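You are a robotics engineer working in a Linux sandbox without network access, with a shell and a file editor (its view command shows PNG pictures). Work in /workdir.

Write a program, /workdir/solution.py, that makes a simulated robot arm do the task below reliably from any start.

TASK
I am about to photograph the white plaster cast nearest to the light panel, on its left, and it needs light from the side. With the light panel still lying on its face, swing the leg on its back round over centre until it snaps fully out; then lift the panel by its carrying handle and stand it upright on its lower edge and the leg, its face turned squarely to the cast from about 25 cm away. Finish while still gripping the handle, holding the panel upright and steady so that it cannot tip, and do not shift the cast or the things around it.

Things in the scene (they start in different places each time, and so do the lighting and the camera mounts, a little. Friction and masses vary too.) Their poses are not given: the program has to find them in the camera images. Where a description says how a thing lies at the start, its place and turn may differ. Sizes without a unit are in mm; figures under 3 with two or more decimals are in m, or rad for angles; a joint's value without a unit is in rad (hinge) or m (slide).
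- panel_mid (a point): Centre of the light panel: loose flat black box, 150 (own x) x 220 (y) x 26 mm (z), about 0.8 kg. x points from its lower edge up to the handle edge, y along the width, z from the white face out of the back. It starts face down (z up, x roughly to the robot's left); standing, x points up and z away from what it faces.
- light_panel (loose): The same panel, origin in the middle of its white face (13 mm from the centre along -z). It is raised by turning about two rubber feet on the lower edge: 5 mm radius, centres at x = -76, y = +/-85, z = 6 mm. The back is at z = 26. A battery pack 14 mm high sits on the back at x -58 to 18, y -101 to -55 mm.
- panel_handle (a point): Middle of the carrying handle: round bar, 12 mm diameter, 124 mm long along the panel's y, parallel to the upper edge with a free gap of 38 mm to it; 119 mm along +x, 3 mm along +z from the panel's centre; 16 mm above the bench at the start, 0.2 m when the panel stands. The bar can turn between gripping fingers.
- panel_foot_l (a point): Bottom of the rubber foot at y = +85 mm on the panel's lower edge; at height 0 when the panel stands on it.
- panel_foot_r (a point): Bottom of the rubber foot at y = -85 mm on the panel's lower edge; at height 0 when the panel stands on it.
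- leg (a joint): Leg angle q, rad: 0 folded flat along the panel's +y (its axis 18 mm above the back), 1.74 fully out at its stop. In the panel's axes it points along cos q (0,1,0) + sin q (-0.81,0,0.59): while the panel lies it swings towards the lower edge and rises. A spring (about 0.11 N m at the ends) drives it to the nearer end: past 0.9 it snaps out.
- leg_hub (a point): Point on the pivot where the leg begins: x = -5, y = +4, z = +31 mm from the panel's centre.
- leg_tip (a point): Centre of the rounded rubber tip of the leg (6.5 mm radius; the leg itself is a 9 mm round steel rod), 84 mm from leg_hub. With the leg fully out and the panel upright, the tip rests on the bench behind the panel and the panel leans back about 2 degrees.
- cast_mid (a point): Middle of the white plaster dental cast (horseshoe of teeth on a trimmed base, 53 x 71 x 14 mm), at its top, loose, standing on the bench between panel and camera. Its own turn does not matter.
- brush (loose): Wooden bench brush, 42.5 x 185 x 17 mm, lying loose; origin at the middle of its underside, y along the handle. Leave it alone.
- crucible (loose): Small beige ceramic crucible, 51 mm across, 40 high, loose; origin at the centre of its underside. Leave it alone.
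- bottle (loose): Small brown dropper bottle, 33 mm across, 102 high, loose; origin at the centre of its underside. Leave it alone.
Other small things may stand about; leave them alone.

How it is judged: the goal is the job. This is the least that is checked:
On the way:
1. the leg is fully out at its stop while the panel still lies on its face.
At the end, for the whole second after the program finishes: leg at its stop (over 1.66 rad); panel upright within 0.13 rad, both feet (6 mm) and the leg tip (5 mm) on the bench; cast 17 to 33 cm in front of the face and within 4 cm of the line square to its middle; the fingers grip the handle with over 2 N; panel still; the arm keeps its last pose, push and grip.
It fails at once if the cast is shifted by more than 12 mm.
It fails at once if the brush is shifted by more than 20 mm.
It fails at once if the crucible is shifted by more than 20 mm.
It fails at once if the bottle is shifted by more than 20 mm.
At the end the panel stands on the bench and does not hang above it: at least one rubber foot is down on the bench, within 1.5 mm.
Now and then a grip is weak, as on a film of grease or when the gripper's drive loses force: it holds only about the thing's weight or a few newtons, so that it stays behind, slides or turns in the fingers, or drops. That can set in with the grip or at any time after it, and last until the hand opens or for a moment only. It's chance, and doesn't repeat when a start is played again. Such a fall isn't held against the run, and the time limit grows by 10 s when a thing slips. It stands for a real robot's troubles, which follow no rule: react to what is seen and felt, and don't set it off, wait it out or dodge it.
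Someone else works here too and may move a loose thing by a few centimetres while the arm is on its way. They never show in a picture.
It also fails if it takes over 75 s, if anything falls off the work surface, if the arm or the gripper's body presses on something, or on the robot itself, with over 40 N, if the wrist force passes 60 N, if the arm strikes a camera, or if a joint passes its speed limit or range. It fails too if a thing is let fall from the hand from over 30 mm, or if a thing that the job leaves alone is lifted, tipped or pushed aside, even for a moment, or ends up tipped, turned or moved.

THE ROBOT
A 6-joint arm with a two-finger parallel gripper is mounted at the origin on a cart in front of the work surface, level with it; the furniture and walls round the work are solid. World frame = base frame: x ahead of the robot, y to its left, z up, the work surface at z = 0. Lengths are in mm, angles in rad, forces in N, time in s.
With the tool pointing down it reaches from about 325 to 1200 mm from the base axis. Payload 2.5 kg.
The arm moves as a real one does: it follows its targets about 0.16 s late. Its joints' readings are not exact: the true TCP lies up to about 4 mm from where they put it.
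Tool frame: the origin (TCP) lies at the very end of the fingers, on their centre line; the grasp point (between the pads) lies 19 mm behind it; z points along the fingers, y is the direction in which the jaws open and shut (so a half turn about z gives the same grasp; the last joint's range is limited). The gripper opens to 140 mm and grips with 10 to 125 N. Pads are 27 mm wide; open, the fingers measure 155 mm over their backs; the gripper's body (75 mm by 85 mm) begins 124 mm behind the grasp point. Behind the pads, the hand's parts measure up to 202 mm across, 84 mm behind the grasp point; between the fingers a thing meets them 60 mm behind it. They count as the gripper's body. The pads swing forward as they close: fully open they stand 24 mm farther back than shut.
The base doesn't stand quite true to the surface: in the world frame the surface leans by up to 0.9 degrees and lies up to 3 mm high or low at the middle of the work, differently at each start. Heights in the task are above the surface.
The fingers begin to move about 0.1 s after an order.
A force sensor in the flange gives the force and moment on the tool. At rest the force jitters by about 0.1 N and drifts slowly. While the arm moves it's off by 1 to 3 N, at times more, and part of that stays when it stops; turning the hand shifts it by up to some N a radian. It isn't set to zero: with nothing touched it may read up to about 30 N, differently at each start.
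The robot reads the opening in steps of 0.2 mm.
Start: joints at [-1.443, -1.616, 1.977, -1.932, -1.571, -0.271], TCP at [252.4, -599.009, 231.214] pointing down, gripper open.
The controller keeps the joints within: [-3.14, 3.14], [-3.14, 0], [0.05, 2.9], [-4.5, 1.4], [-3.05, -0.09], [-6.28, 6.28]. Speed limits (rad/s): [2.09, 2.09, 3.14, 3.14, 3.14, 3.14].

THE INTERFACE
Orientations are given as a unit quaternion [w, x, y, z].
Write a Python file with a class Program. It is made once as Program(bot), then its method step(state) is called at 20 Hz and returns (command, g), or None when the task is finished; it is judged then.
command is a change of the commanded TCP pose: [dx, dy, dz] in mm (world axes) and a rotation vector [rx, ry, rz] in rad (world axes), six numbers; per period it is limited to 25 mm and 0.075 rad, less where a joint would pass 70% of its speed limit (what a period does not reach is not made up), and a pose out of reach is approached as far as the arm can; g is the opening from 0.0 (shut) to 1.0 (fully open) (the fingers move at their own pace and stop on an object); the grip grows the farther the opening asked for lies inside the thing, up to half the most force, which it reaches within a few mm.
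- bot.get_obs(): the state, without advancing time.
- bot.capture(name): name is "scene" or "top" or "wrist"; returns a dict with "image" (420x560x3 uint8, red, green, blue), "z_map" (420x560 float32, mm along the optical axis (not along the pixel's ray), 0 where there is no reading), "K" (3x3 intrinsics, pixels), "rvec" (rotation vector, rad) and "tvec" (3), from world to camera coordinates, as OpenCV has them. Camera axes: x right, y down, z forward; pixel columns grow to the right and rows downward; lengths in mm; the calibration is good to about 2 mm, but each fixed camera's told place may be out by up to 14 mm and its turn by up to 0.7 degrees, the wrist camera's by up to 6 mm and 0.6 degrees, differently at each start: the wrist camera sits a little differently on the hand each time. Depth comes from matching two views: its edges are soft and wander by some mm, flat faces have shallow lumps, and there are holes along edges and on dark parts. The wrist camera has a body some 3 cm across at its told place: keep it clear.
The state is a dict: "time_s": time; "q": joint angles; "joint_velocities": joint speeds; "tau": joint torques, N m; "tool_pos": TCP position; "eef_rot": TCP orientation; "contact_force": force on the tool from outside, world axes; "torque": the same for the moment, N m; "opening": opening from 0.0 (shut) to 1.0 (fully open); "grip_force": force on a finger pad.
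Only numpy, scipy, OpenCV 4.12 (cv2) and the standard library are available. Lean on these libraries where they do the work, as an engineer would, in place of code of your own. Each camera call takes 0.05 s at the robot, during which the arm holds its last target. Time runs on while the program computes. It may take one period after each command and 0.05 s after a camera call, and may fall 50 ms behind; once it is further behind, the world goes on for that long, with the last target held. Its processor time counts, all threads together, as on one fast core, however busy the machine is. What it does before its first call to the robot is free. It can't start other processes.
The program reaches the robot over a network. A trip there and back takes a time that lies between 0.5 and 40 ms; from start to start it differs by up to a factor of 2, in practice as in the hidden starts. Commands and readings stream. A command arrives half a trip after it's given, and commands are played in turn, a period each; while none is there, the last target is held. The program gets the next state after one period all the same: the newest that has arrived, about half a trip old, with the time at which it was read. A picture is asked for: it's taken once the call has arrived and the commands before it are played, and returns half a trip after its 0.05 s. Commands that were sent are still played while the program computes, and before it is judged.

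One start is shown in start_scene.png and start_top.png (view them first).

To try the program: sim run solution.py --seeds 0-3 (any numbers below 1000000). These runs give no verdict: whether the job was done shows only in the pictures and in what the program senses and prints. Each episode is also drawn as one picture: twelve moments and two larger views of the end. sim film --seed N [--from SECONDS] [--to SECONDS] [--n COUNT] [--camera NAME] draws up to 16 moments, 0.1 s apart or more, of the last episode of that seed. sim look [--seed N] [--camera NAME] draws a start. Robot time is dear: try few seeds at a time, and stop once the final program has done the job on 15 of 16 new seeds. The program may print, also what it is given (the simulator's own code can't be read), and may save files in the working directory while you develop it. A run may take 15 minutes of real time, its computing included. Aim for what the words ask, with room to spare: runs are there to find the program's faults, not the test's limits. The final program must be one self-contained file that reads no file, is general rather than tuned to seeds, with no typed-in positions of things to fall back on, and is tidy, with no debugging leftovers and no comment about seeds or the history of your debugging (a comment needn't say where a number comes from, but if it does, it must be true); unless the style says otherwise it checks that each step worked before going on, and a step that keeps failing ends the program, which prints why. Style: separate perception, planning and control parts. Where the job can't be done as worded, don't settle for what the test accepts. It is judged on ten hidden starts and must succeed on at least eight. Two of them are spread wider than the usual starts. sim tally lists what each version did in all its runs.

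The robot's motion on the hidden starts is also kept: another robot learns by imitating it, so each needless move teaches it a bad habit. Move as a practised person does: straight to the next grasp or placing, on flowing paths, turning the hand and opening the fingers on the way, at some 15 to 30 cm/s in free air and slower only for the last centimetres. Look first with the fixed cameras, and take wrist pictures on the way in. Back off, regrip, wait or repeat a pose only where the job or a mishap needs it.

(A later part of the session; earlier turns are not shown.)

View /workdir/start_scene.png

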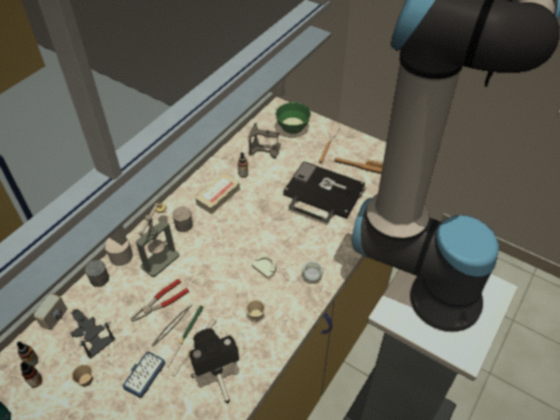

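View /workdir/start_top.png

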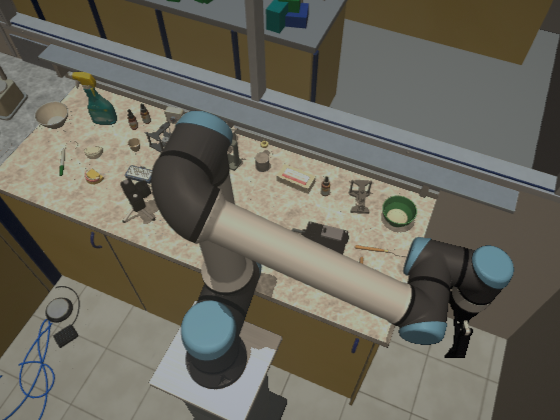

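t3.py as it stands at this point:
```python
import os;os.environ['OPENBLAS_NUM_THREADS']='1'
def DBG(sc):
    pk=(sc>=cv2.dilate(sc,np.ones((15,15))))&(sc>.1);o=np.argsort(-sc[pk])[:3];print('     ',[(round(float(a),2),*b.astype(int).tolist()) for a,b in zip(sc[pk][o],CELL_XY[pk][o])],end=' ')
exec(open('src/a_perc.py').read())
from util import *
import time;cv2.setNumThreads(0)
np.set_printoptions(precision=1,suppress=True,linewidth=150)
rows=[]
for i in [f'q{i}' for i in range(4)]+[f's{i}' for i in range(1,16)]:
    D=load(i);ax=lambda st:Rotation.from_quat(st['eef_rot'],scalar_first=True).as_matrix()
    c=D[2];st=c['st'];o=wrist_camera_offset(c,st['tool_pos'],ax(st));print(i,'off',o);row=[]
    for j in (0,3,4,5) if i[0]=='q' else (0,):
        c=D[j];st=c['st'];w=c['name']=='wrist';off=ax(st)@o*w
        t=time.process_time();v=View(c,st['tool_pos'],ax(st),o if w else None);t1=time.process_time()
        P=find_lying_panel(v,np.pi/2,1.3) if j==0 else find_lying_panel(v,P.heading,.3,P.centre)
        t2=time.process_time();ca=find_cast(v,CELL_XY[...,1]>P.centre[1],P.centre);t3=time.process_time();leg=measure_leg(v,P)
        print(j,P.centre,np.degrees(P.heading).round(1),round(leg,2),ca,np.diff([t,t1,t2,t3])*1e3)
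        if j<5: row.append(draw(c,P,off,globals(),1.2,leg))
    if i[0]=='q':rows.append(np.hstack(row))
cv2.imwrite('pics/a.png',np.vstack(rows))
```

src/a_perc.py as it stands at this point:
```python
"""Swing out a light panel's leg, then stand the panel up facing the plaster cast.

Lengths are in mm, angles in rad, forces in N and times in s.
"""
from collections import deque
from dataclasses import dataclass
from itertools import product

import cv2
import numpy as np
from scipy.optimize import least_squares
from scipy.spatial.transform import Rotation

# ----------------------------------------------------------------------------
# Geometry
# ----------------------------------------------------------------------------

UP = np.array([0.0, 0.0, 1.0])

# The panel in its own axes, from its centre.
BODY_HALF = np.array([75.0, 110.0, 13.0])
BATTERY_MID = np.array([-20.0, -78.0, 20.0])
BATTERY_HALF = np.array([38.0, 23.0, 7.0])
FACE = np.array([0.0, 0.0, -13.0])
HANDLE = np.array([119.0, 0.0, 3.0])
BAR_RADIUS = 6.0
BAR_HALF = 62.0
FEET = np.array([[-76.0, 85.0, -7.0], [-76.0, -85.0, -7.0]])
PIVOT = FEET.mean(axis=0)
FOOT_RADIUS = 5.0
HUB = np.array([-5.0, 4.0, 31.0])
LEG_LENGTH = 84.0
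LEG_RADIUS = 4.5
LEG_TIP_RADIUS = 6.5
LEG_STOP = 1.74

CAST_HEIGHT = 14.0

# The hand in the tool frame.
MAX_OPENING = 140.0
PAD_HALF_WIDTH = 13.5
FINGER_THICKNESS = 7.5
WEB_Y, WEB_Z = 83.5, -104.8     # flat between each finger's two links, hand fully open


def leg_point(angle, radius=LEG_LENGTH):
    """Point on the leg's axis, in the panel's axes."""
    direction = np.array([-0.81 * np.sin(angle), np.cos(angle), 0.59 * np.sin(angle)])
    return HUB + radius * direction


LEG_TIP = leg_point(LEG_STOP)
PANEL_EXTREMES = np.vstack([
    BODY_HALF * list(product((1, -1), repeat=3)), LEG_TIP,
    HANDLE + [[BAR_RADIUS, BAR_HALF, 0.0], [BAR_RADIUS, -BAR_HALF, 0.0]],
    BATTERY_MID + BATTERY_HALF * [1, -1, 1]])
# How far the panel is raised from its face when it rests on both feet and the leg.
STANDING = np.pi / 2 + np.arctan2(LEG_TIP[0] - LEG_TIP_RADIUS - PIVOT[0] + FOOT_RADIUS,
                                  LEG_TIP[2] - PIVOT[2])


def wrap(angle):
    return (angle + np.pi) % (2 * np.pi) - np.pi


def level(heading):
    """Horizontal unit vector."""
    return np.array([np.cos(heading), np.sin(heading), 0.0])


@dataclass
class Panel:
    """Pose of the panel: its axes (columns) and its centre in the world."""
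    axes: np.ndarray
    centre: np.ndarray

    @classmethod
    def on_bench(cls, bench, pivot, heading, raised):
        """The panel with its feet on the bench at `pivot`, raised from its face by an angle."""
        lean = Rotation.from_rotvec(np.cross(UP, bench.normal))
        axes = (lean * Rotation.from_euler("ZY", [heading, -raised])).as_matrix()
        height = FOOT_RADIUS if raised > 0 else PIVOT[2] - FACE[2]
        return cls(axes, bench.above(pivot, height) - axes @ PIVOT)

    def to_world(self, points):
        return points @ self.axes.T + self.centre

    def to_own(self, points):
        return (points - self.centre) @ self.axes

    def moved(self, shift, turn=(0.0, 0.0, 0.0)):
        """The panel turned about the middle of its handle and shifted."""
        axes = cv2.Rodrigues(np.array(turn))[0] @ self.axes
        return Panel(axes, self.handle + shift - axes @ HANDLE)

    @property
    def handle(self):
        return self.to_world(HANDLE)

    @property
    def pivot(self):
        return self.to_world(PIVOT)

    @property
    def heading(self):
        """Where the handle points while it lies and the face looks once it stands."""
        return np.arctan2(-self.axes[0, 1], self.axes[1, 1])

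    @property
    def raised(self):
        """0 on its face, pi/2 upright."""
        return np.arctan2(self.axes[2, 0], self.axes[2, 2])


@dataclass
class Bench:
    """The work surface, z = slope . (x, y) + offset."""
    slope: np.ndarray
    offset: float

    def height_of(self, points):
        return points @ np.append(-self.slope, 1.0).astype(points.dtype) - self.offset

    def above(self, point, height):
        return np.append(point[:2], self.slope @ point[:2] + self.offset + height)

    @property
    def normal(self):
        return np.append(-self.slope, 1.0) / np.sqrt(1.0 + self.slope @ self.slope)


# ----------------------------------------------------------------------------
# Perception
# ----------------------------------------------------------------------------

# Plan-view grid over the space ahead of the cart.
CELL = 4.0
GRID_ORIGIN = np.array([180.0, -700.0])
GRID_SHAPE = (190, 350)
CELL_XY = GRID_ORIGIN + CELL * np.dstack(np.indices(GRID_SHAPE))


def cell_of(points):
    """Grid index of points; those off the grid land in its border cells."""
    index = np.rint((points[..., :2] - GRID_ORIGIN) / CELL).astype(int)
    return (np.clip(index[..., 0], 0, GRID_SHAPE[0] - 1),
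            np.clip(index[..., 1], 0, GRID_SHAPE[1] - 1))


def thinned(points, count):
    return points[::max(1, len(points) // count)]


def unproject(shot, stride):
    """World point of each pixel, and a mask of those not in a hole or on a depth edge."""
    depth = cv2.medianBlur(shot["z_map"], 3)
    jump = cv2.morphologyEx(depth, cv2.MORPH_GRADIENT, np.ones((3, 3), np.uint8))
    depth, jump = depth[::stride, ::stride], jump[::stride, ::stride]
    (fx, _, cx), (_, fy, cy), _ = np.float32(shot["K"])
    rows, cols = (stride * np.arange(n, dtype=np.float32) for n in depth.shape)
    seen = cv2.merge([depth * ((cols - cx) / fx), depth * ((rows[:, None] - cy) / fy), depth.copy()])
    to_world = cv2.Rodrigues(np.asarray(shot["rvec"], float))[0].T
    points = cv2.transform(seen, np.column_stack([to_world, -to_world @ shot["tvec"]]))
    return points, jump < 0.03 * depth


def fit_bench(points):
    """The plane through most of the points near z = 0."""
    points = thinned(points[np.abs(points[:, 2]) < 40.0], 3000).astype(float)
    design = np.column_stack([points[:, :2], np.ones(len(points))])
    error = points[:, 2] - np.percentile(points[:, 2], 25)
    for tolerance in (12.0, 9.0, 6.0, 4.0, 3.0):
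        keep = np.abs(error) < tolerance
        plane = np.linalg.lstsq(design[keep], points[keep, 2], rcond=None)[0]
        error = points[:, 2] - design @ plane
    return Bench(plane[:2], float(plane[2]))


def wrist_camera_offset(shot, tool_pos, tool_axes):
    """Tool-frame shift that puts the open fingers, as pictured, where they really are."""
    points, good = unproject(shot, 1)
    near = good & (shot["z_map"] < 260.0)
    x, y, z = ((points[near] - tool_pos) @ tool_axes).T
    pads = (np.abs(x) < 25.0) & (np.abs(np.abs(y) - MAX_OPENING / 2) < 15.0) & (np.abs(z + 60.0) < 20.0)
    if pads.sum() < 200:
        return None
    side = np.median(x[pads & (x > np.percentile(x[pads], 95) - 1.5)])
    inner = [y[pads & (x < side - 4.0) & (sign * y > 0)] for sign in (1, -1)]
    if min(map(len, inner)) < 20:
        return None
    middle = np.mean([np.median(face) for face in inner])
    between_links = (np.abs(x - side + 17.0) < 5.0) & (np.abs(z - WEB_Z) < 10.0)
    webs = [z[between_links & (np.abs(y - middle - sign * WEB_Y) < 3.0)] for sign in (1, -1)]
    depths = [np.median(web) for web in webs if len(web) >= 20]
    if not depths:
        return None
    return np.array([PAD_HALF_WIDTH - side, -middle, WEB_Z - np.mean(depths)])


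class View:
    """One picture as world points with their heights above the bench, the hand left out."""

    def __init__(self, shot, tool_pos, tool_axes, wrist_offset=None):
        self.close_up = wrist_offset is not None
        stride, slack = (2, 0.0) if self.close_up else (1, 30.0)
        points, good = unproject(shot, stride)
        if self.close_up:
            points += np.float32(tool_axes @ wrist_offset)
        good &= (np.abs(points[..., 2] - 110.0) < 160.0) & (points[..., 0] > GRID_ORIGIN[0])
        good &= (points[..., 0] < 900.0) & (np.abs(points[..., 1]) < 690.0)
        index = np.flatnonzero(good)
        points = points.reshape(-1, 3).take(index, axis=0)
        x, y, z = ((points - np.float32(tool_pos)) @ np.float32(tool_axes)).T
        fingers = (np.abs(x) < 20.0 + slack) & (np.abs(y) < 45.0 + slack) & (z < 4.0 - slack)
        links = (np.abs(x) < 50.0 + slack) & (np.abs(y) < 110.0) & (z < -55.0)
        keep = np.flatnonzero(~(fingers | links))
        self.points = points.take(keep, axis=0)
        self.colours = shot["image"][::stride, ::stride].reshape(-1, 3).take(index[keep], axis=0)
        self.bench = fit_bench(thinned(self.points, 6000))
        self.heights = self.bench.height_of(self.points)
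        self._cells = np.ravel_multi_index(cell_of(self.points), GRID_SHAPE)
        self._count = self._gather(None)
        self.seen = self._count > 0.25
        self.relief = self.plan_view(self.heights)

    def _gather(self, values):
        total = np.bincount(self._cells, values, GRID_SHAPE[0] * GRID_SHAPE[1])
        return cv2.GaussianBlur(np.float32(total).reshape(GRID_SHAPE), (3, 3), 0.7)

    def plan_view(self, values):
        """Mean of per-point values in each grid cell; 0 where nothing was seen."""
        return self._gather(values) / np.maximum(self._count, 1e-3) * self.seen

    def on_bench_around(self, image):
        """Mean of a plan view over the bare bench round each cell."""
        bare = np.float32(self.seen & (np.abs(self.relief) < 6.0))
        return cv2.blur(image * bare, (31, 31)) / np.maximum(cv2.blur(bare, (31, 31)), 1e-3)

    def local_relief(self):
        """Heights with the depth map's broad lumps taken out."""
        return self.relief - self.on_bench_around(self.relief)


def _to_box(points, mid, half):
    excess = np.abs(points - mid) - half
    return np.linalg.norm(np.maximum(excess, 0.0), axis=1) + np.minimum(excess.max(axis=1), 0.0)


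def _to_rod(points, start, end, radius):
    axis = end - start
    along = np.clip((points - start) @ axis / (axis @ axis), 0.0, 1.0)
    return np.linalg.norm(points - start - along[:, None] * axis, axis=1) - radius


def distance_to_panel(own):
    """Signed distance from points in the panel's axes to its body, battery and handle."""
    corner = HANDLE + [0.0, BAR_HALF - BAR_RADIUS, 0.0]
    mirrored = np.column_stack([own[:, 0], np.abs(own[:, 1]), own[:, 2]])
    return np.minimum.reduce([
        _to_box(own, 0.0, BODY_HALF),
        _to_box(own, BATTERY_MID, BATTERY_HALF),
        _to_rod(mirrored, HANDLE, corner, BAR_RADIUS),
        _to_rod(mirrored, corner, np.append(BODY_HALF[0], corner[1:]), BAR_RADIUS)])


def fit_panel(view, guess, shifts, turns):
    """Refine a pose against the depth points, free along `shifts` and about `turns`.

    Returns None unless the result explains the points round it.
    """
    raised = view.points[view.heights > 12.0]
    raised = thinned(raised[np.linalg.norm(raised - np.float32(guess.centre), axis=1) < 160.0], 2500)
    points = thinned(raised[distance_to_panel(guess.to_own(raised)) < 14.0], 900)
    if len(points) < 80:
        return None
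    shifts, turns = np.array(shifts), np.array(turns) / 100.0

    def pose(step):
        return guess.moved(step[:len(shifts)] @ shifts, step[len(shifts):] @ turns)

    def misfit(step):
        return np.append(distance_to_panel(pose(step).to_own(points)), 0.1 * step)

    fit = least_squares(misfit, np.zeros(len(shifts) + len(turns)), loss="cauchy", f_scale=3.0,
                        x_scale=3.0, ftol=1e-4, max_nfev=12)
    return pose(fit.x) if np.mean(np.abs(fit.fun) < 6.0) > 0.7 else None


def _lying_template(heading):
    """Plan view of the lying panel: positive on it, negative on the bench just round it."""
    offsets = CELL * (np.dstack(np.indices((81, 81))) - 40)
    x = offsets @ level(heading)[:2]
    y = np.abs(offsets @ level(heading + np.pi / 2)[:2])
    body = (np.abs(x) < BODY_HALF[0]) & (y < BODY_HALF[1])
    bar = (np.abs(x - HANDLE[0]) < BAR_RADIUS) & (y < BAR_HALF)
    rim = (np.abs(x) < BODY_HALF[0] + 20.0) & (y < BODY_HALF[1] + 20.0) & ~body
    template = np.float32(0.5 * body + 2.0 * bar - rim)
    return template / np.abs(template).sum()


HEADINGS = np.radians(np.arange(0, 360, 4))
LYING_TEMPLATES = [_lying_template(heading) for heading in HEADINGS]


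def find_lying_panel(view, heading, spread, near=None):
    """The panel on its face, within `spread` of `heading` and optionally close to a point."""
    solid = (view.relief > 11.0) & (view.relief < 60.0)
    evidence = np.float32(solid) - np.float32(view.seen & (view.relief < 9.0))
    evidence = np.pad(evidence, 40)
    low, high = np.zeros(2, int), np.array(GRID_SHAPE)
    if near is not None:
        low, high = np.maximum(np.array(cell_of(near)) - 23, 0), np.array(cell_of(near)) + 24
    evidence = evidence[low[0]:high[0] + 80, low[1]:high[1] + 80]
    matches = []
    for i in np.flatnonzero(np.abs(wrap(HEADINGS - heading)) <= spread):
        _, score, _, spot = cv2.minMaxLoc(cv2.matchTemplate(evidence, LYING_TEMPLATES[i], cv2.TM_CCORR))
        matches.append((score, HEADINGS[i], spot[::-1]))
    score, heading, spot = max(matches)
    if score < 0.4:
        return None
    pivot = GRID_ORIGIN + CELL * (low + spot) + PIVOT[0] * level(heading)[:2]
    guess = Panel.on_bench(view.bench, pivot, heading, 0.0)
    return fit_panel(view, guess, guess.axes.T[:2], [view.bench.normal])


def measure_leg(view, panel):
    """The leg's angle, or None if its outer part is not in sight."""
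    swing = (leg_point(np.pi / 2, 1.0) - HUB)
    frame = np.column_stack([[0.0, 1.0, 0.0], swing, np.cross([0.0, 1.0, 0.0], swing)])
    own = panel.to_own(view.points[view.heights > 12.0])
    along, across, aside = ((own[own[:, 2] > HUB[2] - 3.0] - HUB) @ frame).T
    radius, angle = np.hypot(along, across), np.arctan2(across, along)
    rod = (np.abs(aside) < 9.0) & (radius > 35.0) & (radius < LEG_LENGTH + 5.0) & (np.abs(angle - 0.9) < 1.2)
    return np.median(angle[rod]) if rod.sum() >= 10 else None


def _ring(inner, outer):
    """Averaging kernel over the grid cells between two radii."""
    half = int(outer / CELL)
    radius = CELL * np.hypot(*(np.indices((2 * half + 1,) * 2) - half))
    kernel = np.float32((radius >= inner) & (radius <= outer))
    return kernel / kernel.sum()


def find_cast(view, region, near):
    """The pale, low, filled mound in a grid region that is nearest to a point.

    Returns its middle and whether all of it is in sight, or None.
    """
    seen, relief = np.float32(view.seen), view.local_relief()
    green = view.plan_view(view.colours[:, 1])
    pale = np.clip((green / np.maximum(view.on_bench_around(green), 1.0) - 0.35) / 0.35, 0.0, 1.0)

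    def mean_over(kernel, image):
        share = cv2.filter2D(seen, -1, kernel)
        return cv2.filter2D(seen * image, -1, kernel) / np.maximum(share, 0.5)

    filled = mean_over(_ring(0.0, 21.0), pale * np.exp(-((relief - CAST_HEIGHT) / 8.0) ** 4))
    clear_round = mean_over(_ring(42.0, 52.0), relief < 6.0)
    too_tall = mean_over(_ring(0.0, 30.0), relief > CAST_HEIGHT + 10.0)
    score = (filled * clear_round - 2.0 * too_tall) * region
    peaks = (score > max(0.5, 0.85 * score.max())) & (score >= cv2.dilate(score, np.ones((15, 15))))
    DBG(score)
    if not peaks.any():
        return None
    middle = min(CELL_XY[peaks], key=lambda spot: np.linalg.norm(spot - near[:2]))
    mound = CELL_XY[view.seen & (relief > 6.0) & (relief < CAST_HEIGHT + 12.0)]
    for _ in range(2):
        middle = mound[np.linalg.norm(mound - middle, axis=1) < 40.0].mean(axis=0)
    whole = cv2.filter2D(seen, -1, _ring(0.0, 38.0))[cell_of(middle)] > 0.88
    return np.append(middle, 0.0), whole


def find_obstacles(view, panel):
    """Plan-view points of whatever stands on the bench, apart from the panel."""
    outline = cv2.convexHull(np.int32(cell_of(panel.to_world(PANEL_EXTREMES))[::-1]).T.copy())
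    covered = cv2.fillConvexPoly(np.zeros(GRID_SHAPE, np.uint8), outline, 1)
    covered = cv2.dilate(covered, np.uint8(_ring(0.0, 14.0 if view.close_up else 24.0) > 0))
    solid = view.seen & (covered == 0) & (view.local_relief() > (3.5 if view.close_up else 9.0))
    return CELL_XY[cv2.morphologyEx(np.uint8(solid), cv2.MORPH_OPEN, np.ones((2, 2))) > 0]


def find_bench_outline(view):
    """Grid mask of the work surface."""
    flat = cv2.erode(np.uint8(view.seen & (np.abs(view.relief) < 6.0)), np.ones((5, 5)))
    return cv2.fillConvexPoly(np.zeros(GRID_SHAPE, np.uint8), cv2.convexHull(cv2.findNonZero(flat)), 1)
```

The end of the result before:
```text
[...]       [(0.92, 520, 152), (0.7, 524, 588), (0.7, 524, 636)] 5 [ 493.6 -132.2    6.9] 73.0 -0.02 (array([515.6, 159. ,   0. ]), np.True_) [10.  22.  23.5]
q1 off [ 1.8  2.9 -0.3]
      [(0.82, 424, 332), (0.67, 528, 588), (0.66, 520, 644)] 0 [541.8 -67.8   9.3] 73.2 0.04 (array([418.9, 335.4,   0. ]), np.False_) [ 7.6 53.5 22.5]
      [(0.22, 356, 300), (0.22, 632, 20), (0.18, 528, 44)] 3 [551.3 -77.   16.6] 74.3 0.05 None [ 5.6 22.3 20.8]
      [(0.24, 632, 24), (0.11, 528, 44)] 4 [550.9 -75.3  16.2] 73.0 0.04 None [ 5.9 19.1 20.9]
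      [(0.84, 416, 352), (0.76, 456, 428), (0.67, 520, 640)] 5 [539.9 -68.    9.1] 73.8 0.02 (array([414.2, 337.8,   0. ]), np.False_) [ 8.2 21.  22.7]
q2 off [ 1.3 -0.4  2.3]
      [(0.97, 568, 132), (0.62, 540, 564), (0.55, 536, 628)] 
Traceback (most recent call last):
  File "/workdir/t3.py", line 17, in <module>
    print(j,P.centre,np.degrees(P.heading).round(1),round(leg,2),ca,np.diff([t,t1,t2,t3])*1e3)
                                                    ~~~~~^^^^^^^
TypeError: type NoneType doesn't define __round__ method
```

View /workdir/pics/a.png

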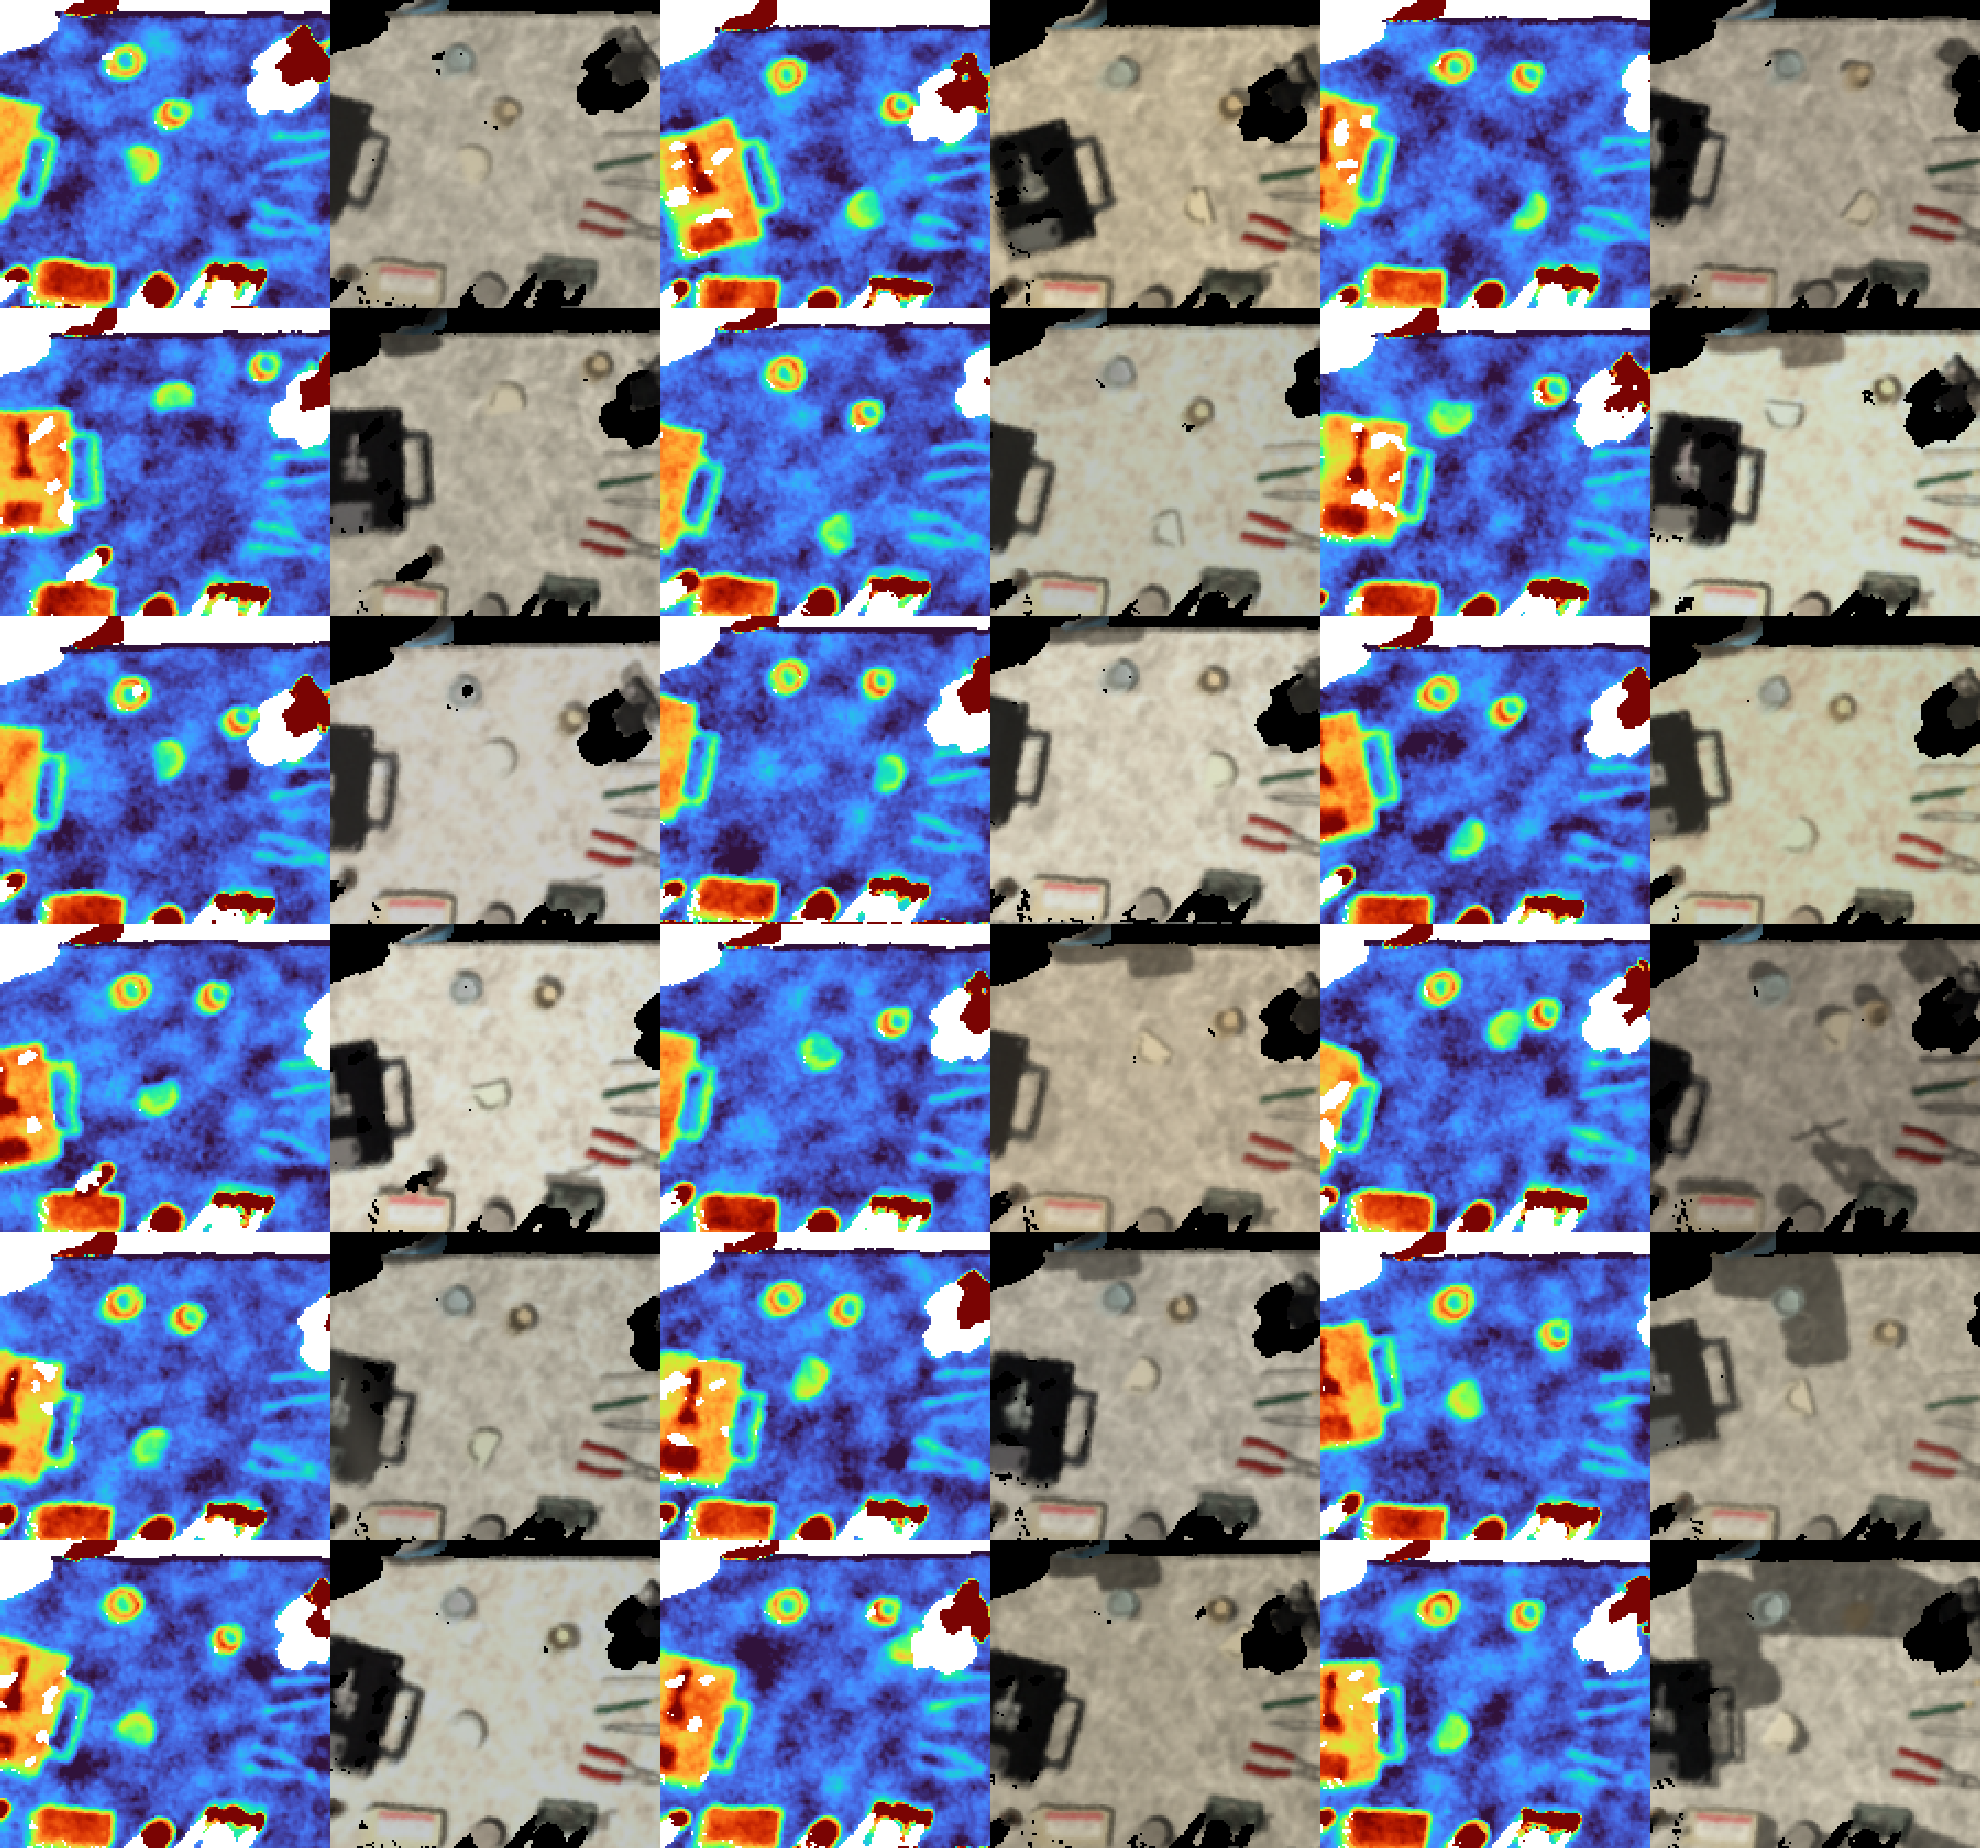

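```bash
cd /workdir; python3 - <<'E'
s=open('src/a_perc.py').read()
a=s.index('def find_cast');b=s.index('def find_obstacles')
s=s[:a]+'''def find_cast(view, panel):
    """The pale, low, filled mound nearest to the panel on its left.

    Returns its middle and whether all of it is in sight, or None.
    """
    column = cell_of(panel.centre)[1]
    left = np.s_[:, column:column + int(700.0 / CELL)]
    seen, relief, spots = np.float32(view.seen[left]), view.local_relief()[left], CELL_XY[left]
    green = view.plan_view(view.colours[:, 1])
    brightness = (green / np.maximum(view.on_bench_around(green), 1.0))[left]
    pale = np.clip((brightness - 0.3) / 0.3, 0.0, 1.0)

    def mean_over(kernel, image):
        share = cv2.filter2D(seen, -1, kernel)
        return cv2.filter2D(seen * image, -1, kernel) / np.maximum(share, 0.5)

    filled = mean_over(_ring(0.0, 21.0), pale * np.exp(-np.square(np.square((relief - CAST_HEIGHT) / 8.0))))
    clear_round = mean_over(_ring(44.0, 54.0), relief < 7.5)
    too_tall = mean_over(_ring(0.0, 30.0), relief > CAST_HEIGHT + 10.0)
    score = filled * clear_round ** 2 - 2.0 * too_tall
    peaks = (score > 0.6) & (score >= cv2.dilate(score, np.ones((15, 15))))
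    DBG(score, spots)
    if not peaks.any():
        return None
    middle = min(spots[peaks], key=lambda spot: np.linalg.norm(spot - panel.centre[:2]))
    mound = spots[(seen > 0) & (relief > 6.0) & (relief < CAST_HEIGHT + 12.0)]
    for _ in range(2):
        middle = mound[np.linalg.norm(mound - middle, axis=1) < 40.0].mean(axis=0)
    whole = seen[np.linalg.norm(spots - middle, axis=2) < 36.0].mean() > 0.9
    return np.append(middle, 0.0), whole


'''+s[b:]
open('src/a_perc.py','w').write(s)
E
sed -i 's/def DBG(sc)/def DBG(sc,CELL_XY)/; s/round(leg,2)/leg and round(leg,2)/' t3.py; python3 t3.py
```

```text
q0 off [ 4.5 -1.9  1.5]
Traceback (most recent call last):
  File "/workdir/t3.py", line 16, in <module>
    t2=time.process_time();ca=find_cast(v,CELL_XY[...,1]>P.centre[1],P.centre);t3=time.process_time();leg=measure_leg(v,P)
                              ~~~~~~~~~^^^^^^^^^^^^^^^^^^^^^^^^^^^^^^^^^^^^^^^
TypeError: find_cast() takes 2 positional arguments but 3 were given
```

```bash
cd /workdir; sed -i 's/find_cast(v,CELL_XY\[...,1\]>P.centre\[1\],P.centre)/find_cast(v,P)/' t3.py; rm pics/a.png; python3 t3.py | sed 's/array//;s/np\.//'
```

View /workdir/pics/a.png

```text
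q0 off [ 4.5 -1.9  1.5]
      [(0.86, 520, 152), (0.48, 416, 232), (0.43, 516, 564)] 0 [ 495.7 -131.9    7.1] 73.3 0.02 (([514.4, 157.5,   0. ]), True_) [16.2 95.7 15.9]
      [(0.69, 516, 152), (0.38, 356, 124), (0.2, 496, 8)] 3 [ 513.4 -127.1   17.4] 72.9 0.07 (([515.3, 141.7,   0. ]), False_) [10.5 26.  13.4]
      [(0.95, 532, 156), (0.38, 448, 220), (0.23, 492, 4)] 4 [ 514.  -128.2   16.8] 72.3 0.02 (([532.1, 161. ,   0. ]), False_) [ 9.9 26.3 13.8]
      [(0.92, 520, 152), (0.44, 516, 564), (0.42, 572, -48)] 5 [ 493.6 -132.2    6.9] 73.0 -0.02 (([515.6, 159. ,   0. ]), True_) [16.3 31.2 13.9]
q1 off [ 1.8  2.9 -0.3]
      [(0.86, 416, 352), (0.57, 456, 428), (0.53, 528, 584)] 0 [541.8 -67.8   9.3] 73.2 0.04 (([418.2, 335.8,   0. ]), False_) [11.9 81.8 12.6]
      [(0.2, 636, 24), (0.18, 528, 56), (0.16, 356, 276)] 3 [551.3 -77.   16.6] 74.3 0.05 None [ 8.3 35.2 11.2]
      [(0.22, 636, 24), (0.14, 520, 44)] 4 [550.9 -75.3  16.2] 73.0 0.04 None [10.2 28.5 11.4]
      [(0.87, 412, 356), (0.76, 456, 428), (0.51, 532, 584)] 5 [539.9 -68.    9.1] 73.8 0.02 (([413. , 338.7,   0. ]), False_) [13.2 30.6 15.1]
q2 off [ 1.3 -0.4  2.3]
      [(0.98, 564, 136), (0.5, 540, 572), (0.47, 344, 284)] 0 [551.  -73.7  25.2] 90.5 None (([569.1, 137.6,   0. ]), True_) [ 10.4 107.7  16. ]
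      [(0.96, 568, 148), (0.45, 356, 128), (0.25, 472, 76)] 3 [530.6 -40.8  16.6] 90.5 0.07 (([569.6, 153.3,   0. ]), True_) [ 9.6 30.2 16.3]
      [(0.97, 568, 148), (0.52, 716, -4), (0.32, 476, 88)] 4 [530.8 -40.7  16.8] 89.5 None (([570. , 153.8,   0. ]), True_) [ 8.5 30.1 14.4]
      [(0.96, 572, 132), (0.5, 532, 580), (0.41, 648, 376)] 5 [526.8 -56.3  24.3] 89.7 None (([569.6, 137.4,   0. ]), True_) [13.4 31.3 14.8]
q3 off [ 0.7 -2.7  1.5]
      [(0.97, 536, 188), (0.44, 460, 460), (0.36, 520, 584)] 0 [550.3 -82.1   9.9] 99.2 None (([537.5, 185.9,   0. ]), True_) [13.9 86.7 16.4]
      [(0.99, 540, 180), (0.46, 356, 120), (0.24, 468, 0)] 3 [ 539.4 -102.1   16.6] 99.2 0.07 (([542.6, 162.8,   0. ]), False_) [10.2 31.2 17. ]
      [(0.98, 536, 180), (0.23, 572, 28), (0.21, 476, 4)] 4 [ 540.1 -102.1   16.5] 98.2 0.04 (([539.9, 178.4,   0. ]), True_) [11.9 27.5 15.5]
      [(0.94, 532, 184), (0.73, 528, 604), (0.37, 460, 460)] 5 [533.3 -93.3   9.8] 97.8 -0.0 (([535.2, 185.2,   0. ]), True_) [14.4 39.3 16.1]
s1 off [3.4 3.8 1.2]
      [(0.96, 604, 276), (0.59, 540, 636), (0.59, 476, 424)] 0 [562.1 -15.2   0.5] 105.3 0.01 (([600.5, 266.5,   0. ]), True_) [14.5 96.3 15.1]
s2 off [ 5.2 -1.1 -0.7]
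      [(0.93, 608, 284), (0.92, 532, 600), (0.4, 348, 288)] 0 [501.3 -96.4  -4.4] 75.6 -0.0 (([606.3, 282.7,   0. ]), True_) [12.6 97.6 14.3]
s3 off [ 0.7 -0.3  2.5]
      [(0.93, 380, 212), (0.58, 316, 388), (0.56, 468, 468)] 0 [514.5 -46.8  10.8] 93.3 0.02 (([378. , 212.1,   0. ]), True_) [14.3 94.9 14.2]
s4 off [ 0.  -0.3 -4.7]
      [(0.99, 624, 212), (0.78, 524, 572), (0.43, 400, 292)] 0 [ 533.8 -123.7   17.2] 74.6 -0.0 (([627.2, 217.5,   0. ]), True_) [ 15.9 110.7  15.8]
s5 off [-3.4 -1.7 -2.4]
      [(0.98, 416, 136), (0.49, 528, 576), (0.37, 360, 340)] 0 [527.5 -27.2  21.4] 83.6 -0.03 (([417.5, 132.4,   0. ]), True_) [ 13.3 121.3  15.4]
s6 off [ 1.4 -1.9  4.6]
      [(0.97, 476, 204), (0.9, 544, 584), (0.64, 708, 584)] 0 [ 526.2 -111.6   28.6] 85.8 None (([477. , 205.8,   0. ]), True_) [13.6 97.4 16.4]
s7 off [1.3 1.2 1.8]
      [(0.93, 500, 324), (0.42, 520, 568), (0.41, 340, 136)] 0 [ 469.5 -129.     4.8] 79.4 -0.0 (([502.3, 316.4,   0. ]), True_) [ 17.6 109.6  15.2]
s8 off [2.7 1.7 1.3]
      [(0.97, 628, 168), (0.57, 548, 572), (0.44, 376, 256)] 0 [511.2 -90.8  23.9] 100.7 -0.05 (([625. , 168.8,   0. ]), True_) [13.6 97.9 13. ]
s9 off [ 0.7 -2.7  1.5]
      [(0.97, 536, 188), (0.44, 460, 460), (0.36, 520, 584)] 0 [550.3 -82.1   9.9] 99.2 None (([537.5, 185.9,   0. ]), True_) [13.3 81.3 12.7]
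s10 off [ 4.5  3.7 -2.8]
      [(0.91, 460, 184), (0.55, 384, 336), (0.29, 464, 420)] 0 [ 517.9 -134.4   10.8] 76.7 0.01 (([452.6, 186.6,   0. ]), True_) [10.8 77.4 13.6]
s11 off [ 6.  -2.1 -2.5]
      [(0.77, 404, 224), (0.74, 536, 568), (0.67, 700, 568)] 0 [ 539.5 -128.2    9. ] 73.6 0.0 (([410.3, 232.3,   0. ]), True_) [ 11.8 105.6  13.5]
s12 off [-0.5  0.4  3.8]
      [(1.0, 608, 168), (0.55, 540, 572), (0.34, 368, 260)] 0 [550.9 -82.8  20.8] 77.6 0.01 (([609.9, 168.6,   0. ]), True_) [13.5 96.6 18.2]
s13 off [ 1.1 -3.3  2.3]
      [(0.92, 484, 164), (0.48, 348, 248), (0.47, 536, 576)] 0 [555.9 -43.5  17.5] 81.9 -0.04 (([487.2, 170.8,   0. ]), True_) [14.9 95.6 15. ]
s14 off [ 3.3 -1.5  1.1]
      [(0.95, 520, 168), (0.81, 536, 620), (0.54, 396, 336)] 0 [495.6 -77.8   6.6] 101.0 0.01 (([524.6, 160.1,   0. ]), True_) [17.4 99.2 15.1]
s15 off [0.8 5.3 3.7]
      [(0.96, 568, 148), (0.51, 536, 580), (0.29, 380, 328)] 0 [517.  -72.2  -5.7] 73.3 None (([558.9, 145.5,   0. ]), True_) [ 14.5 115.7  16.2]
```

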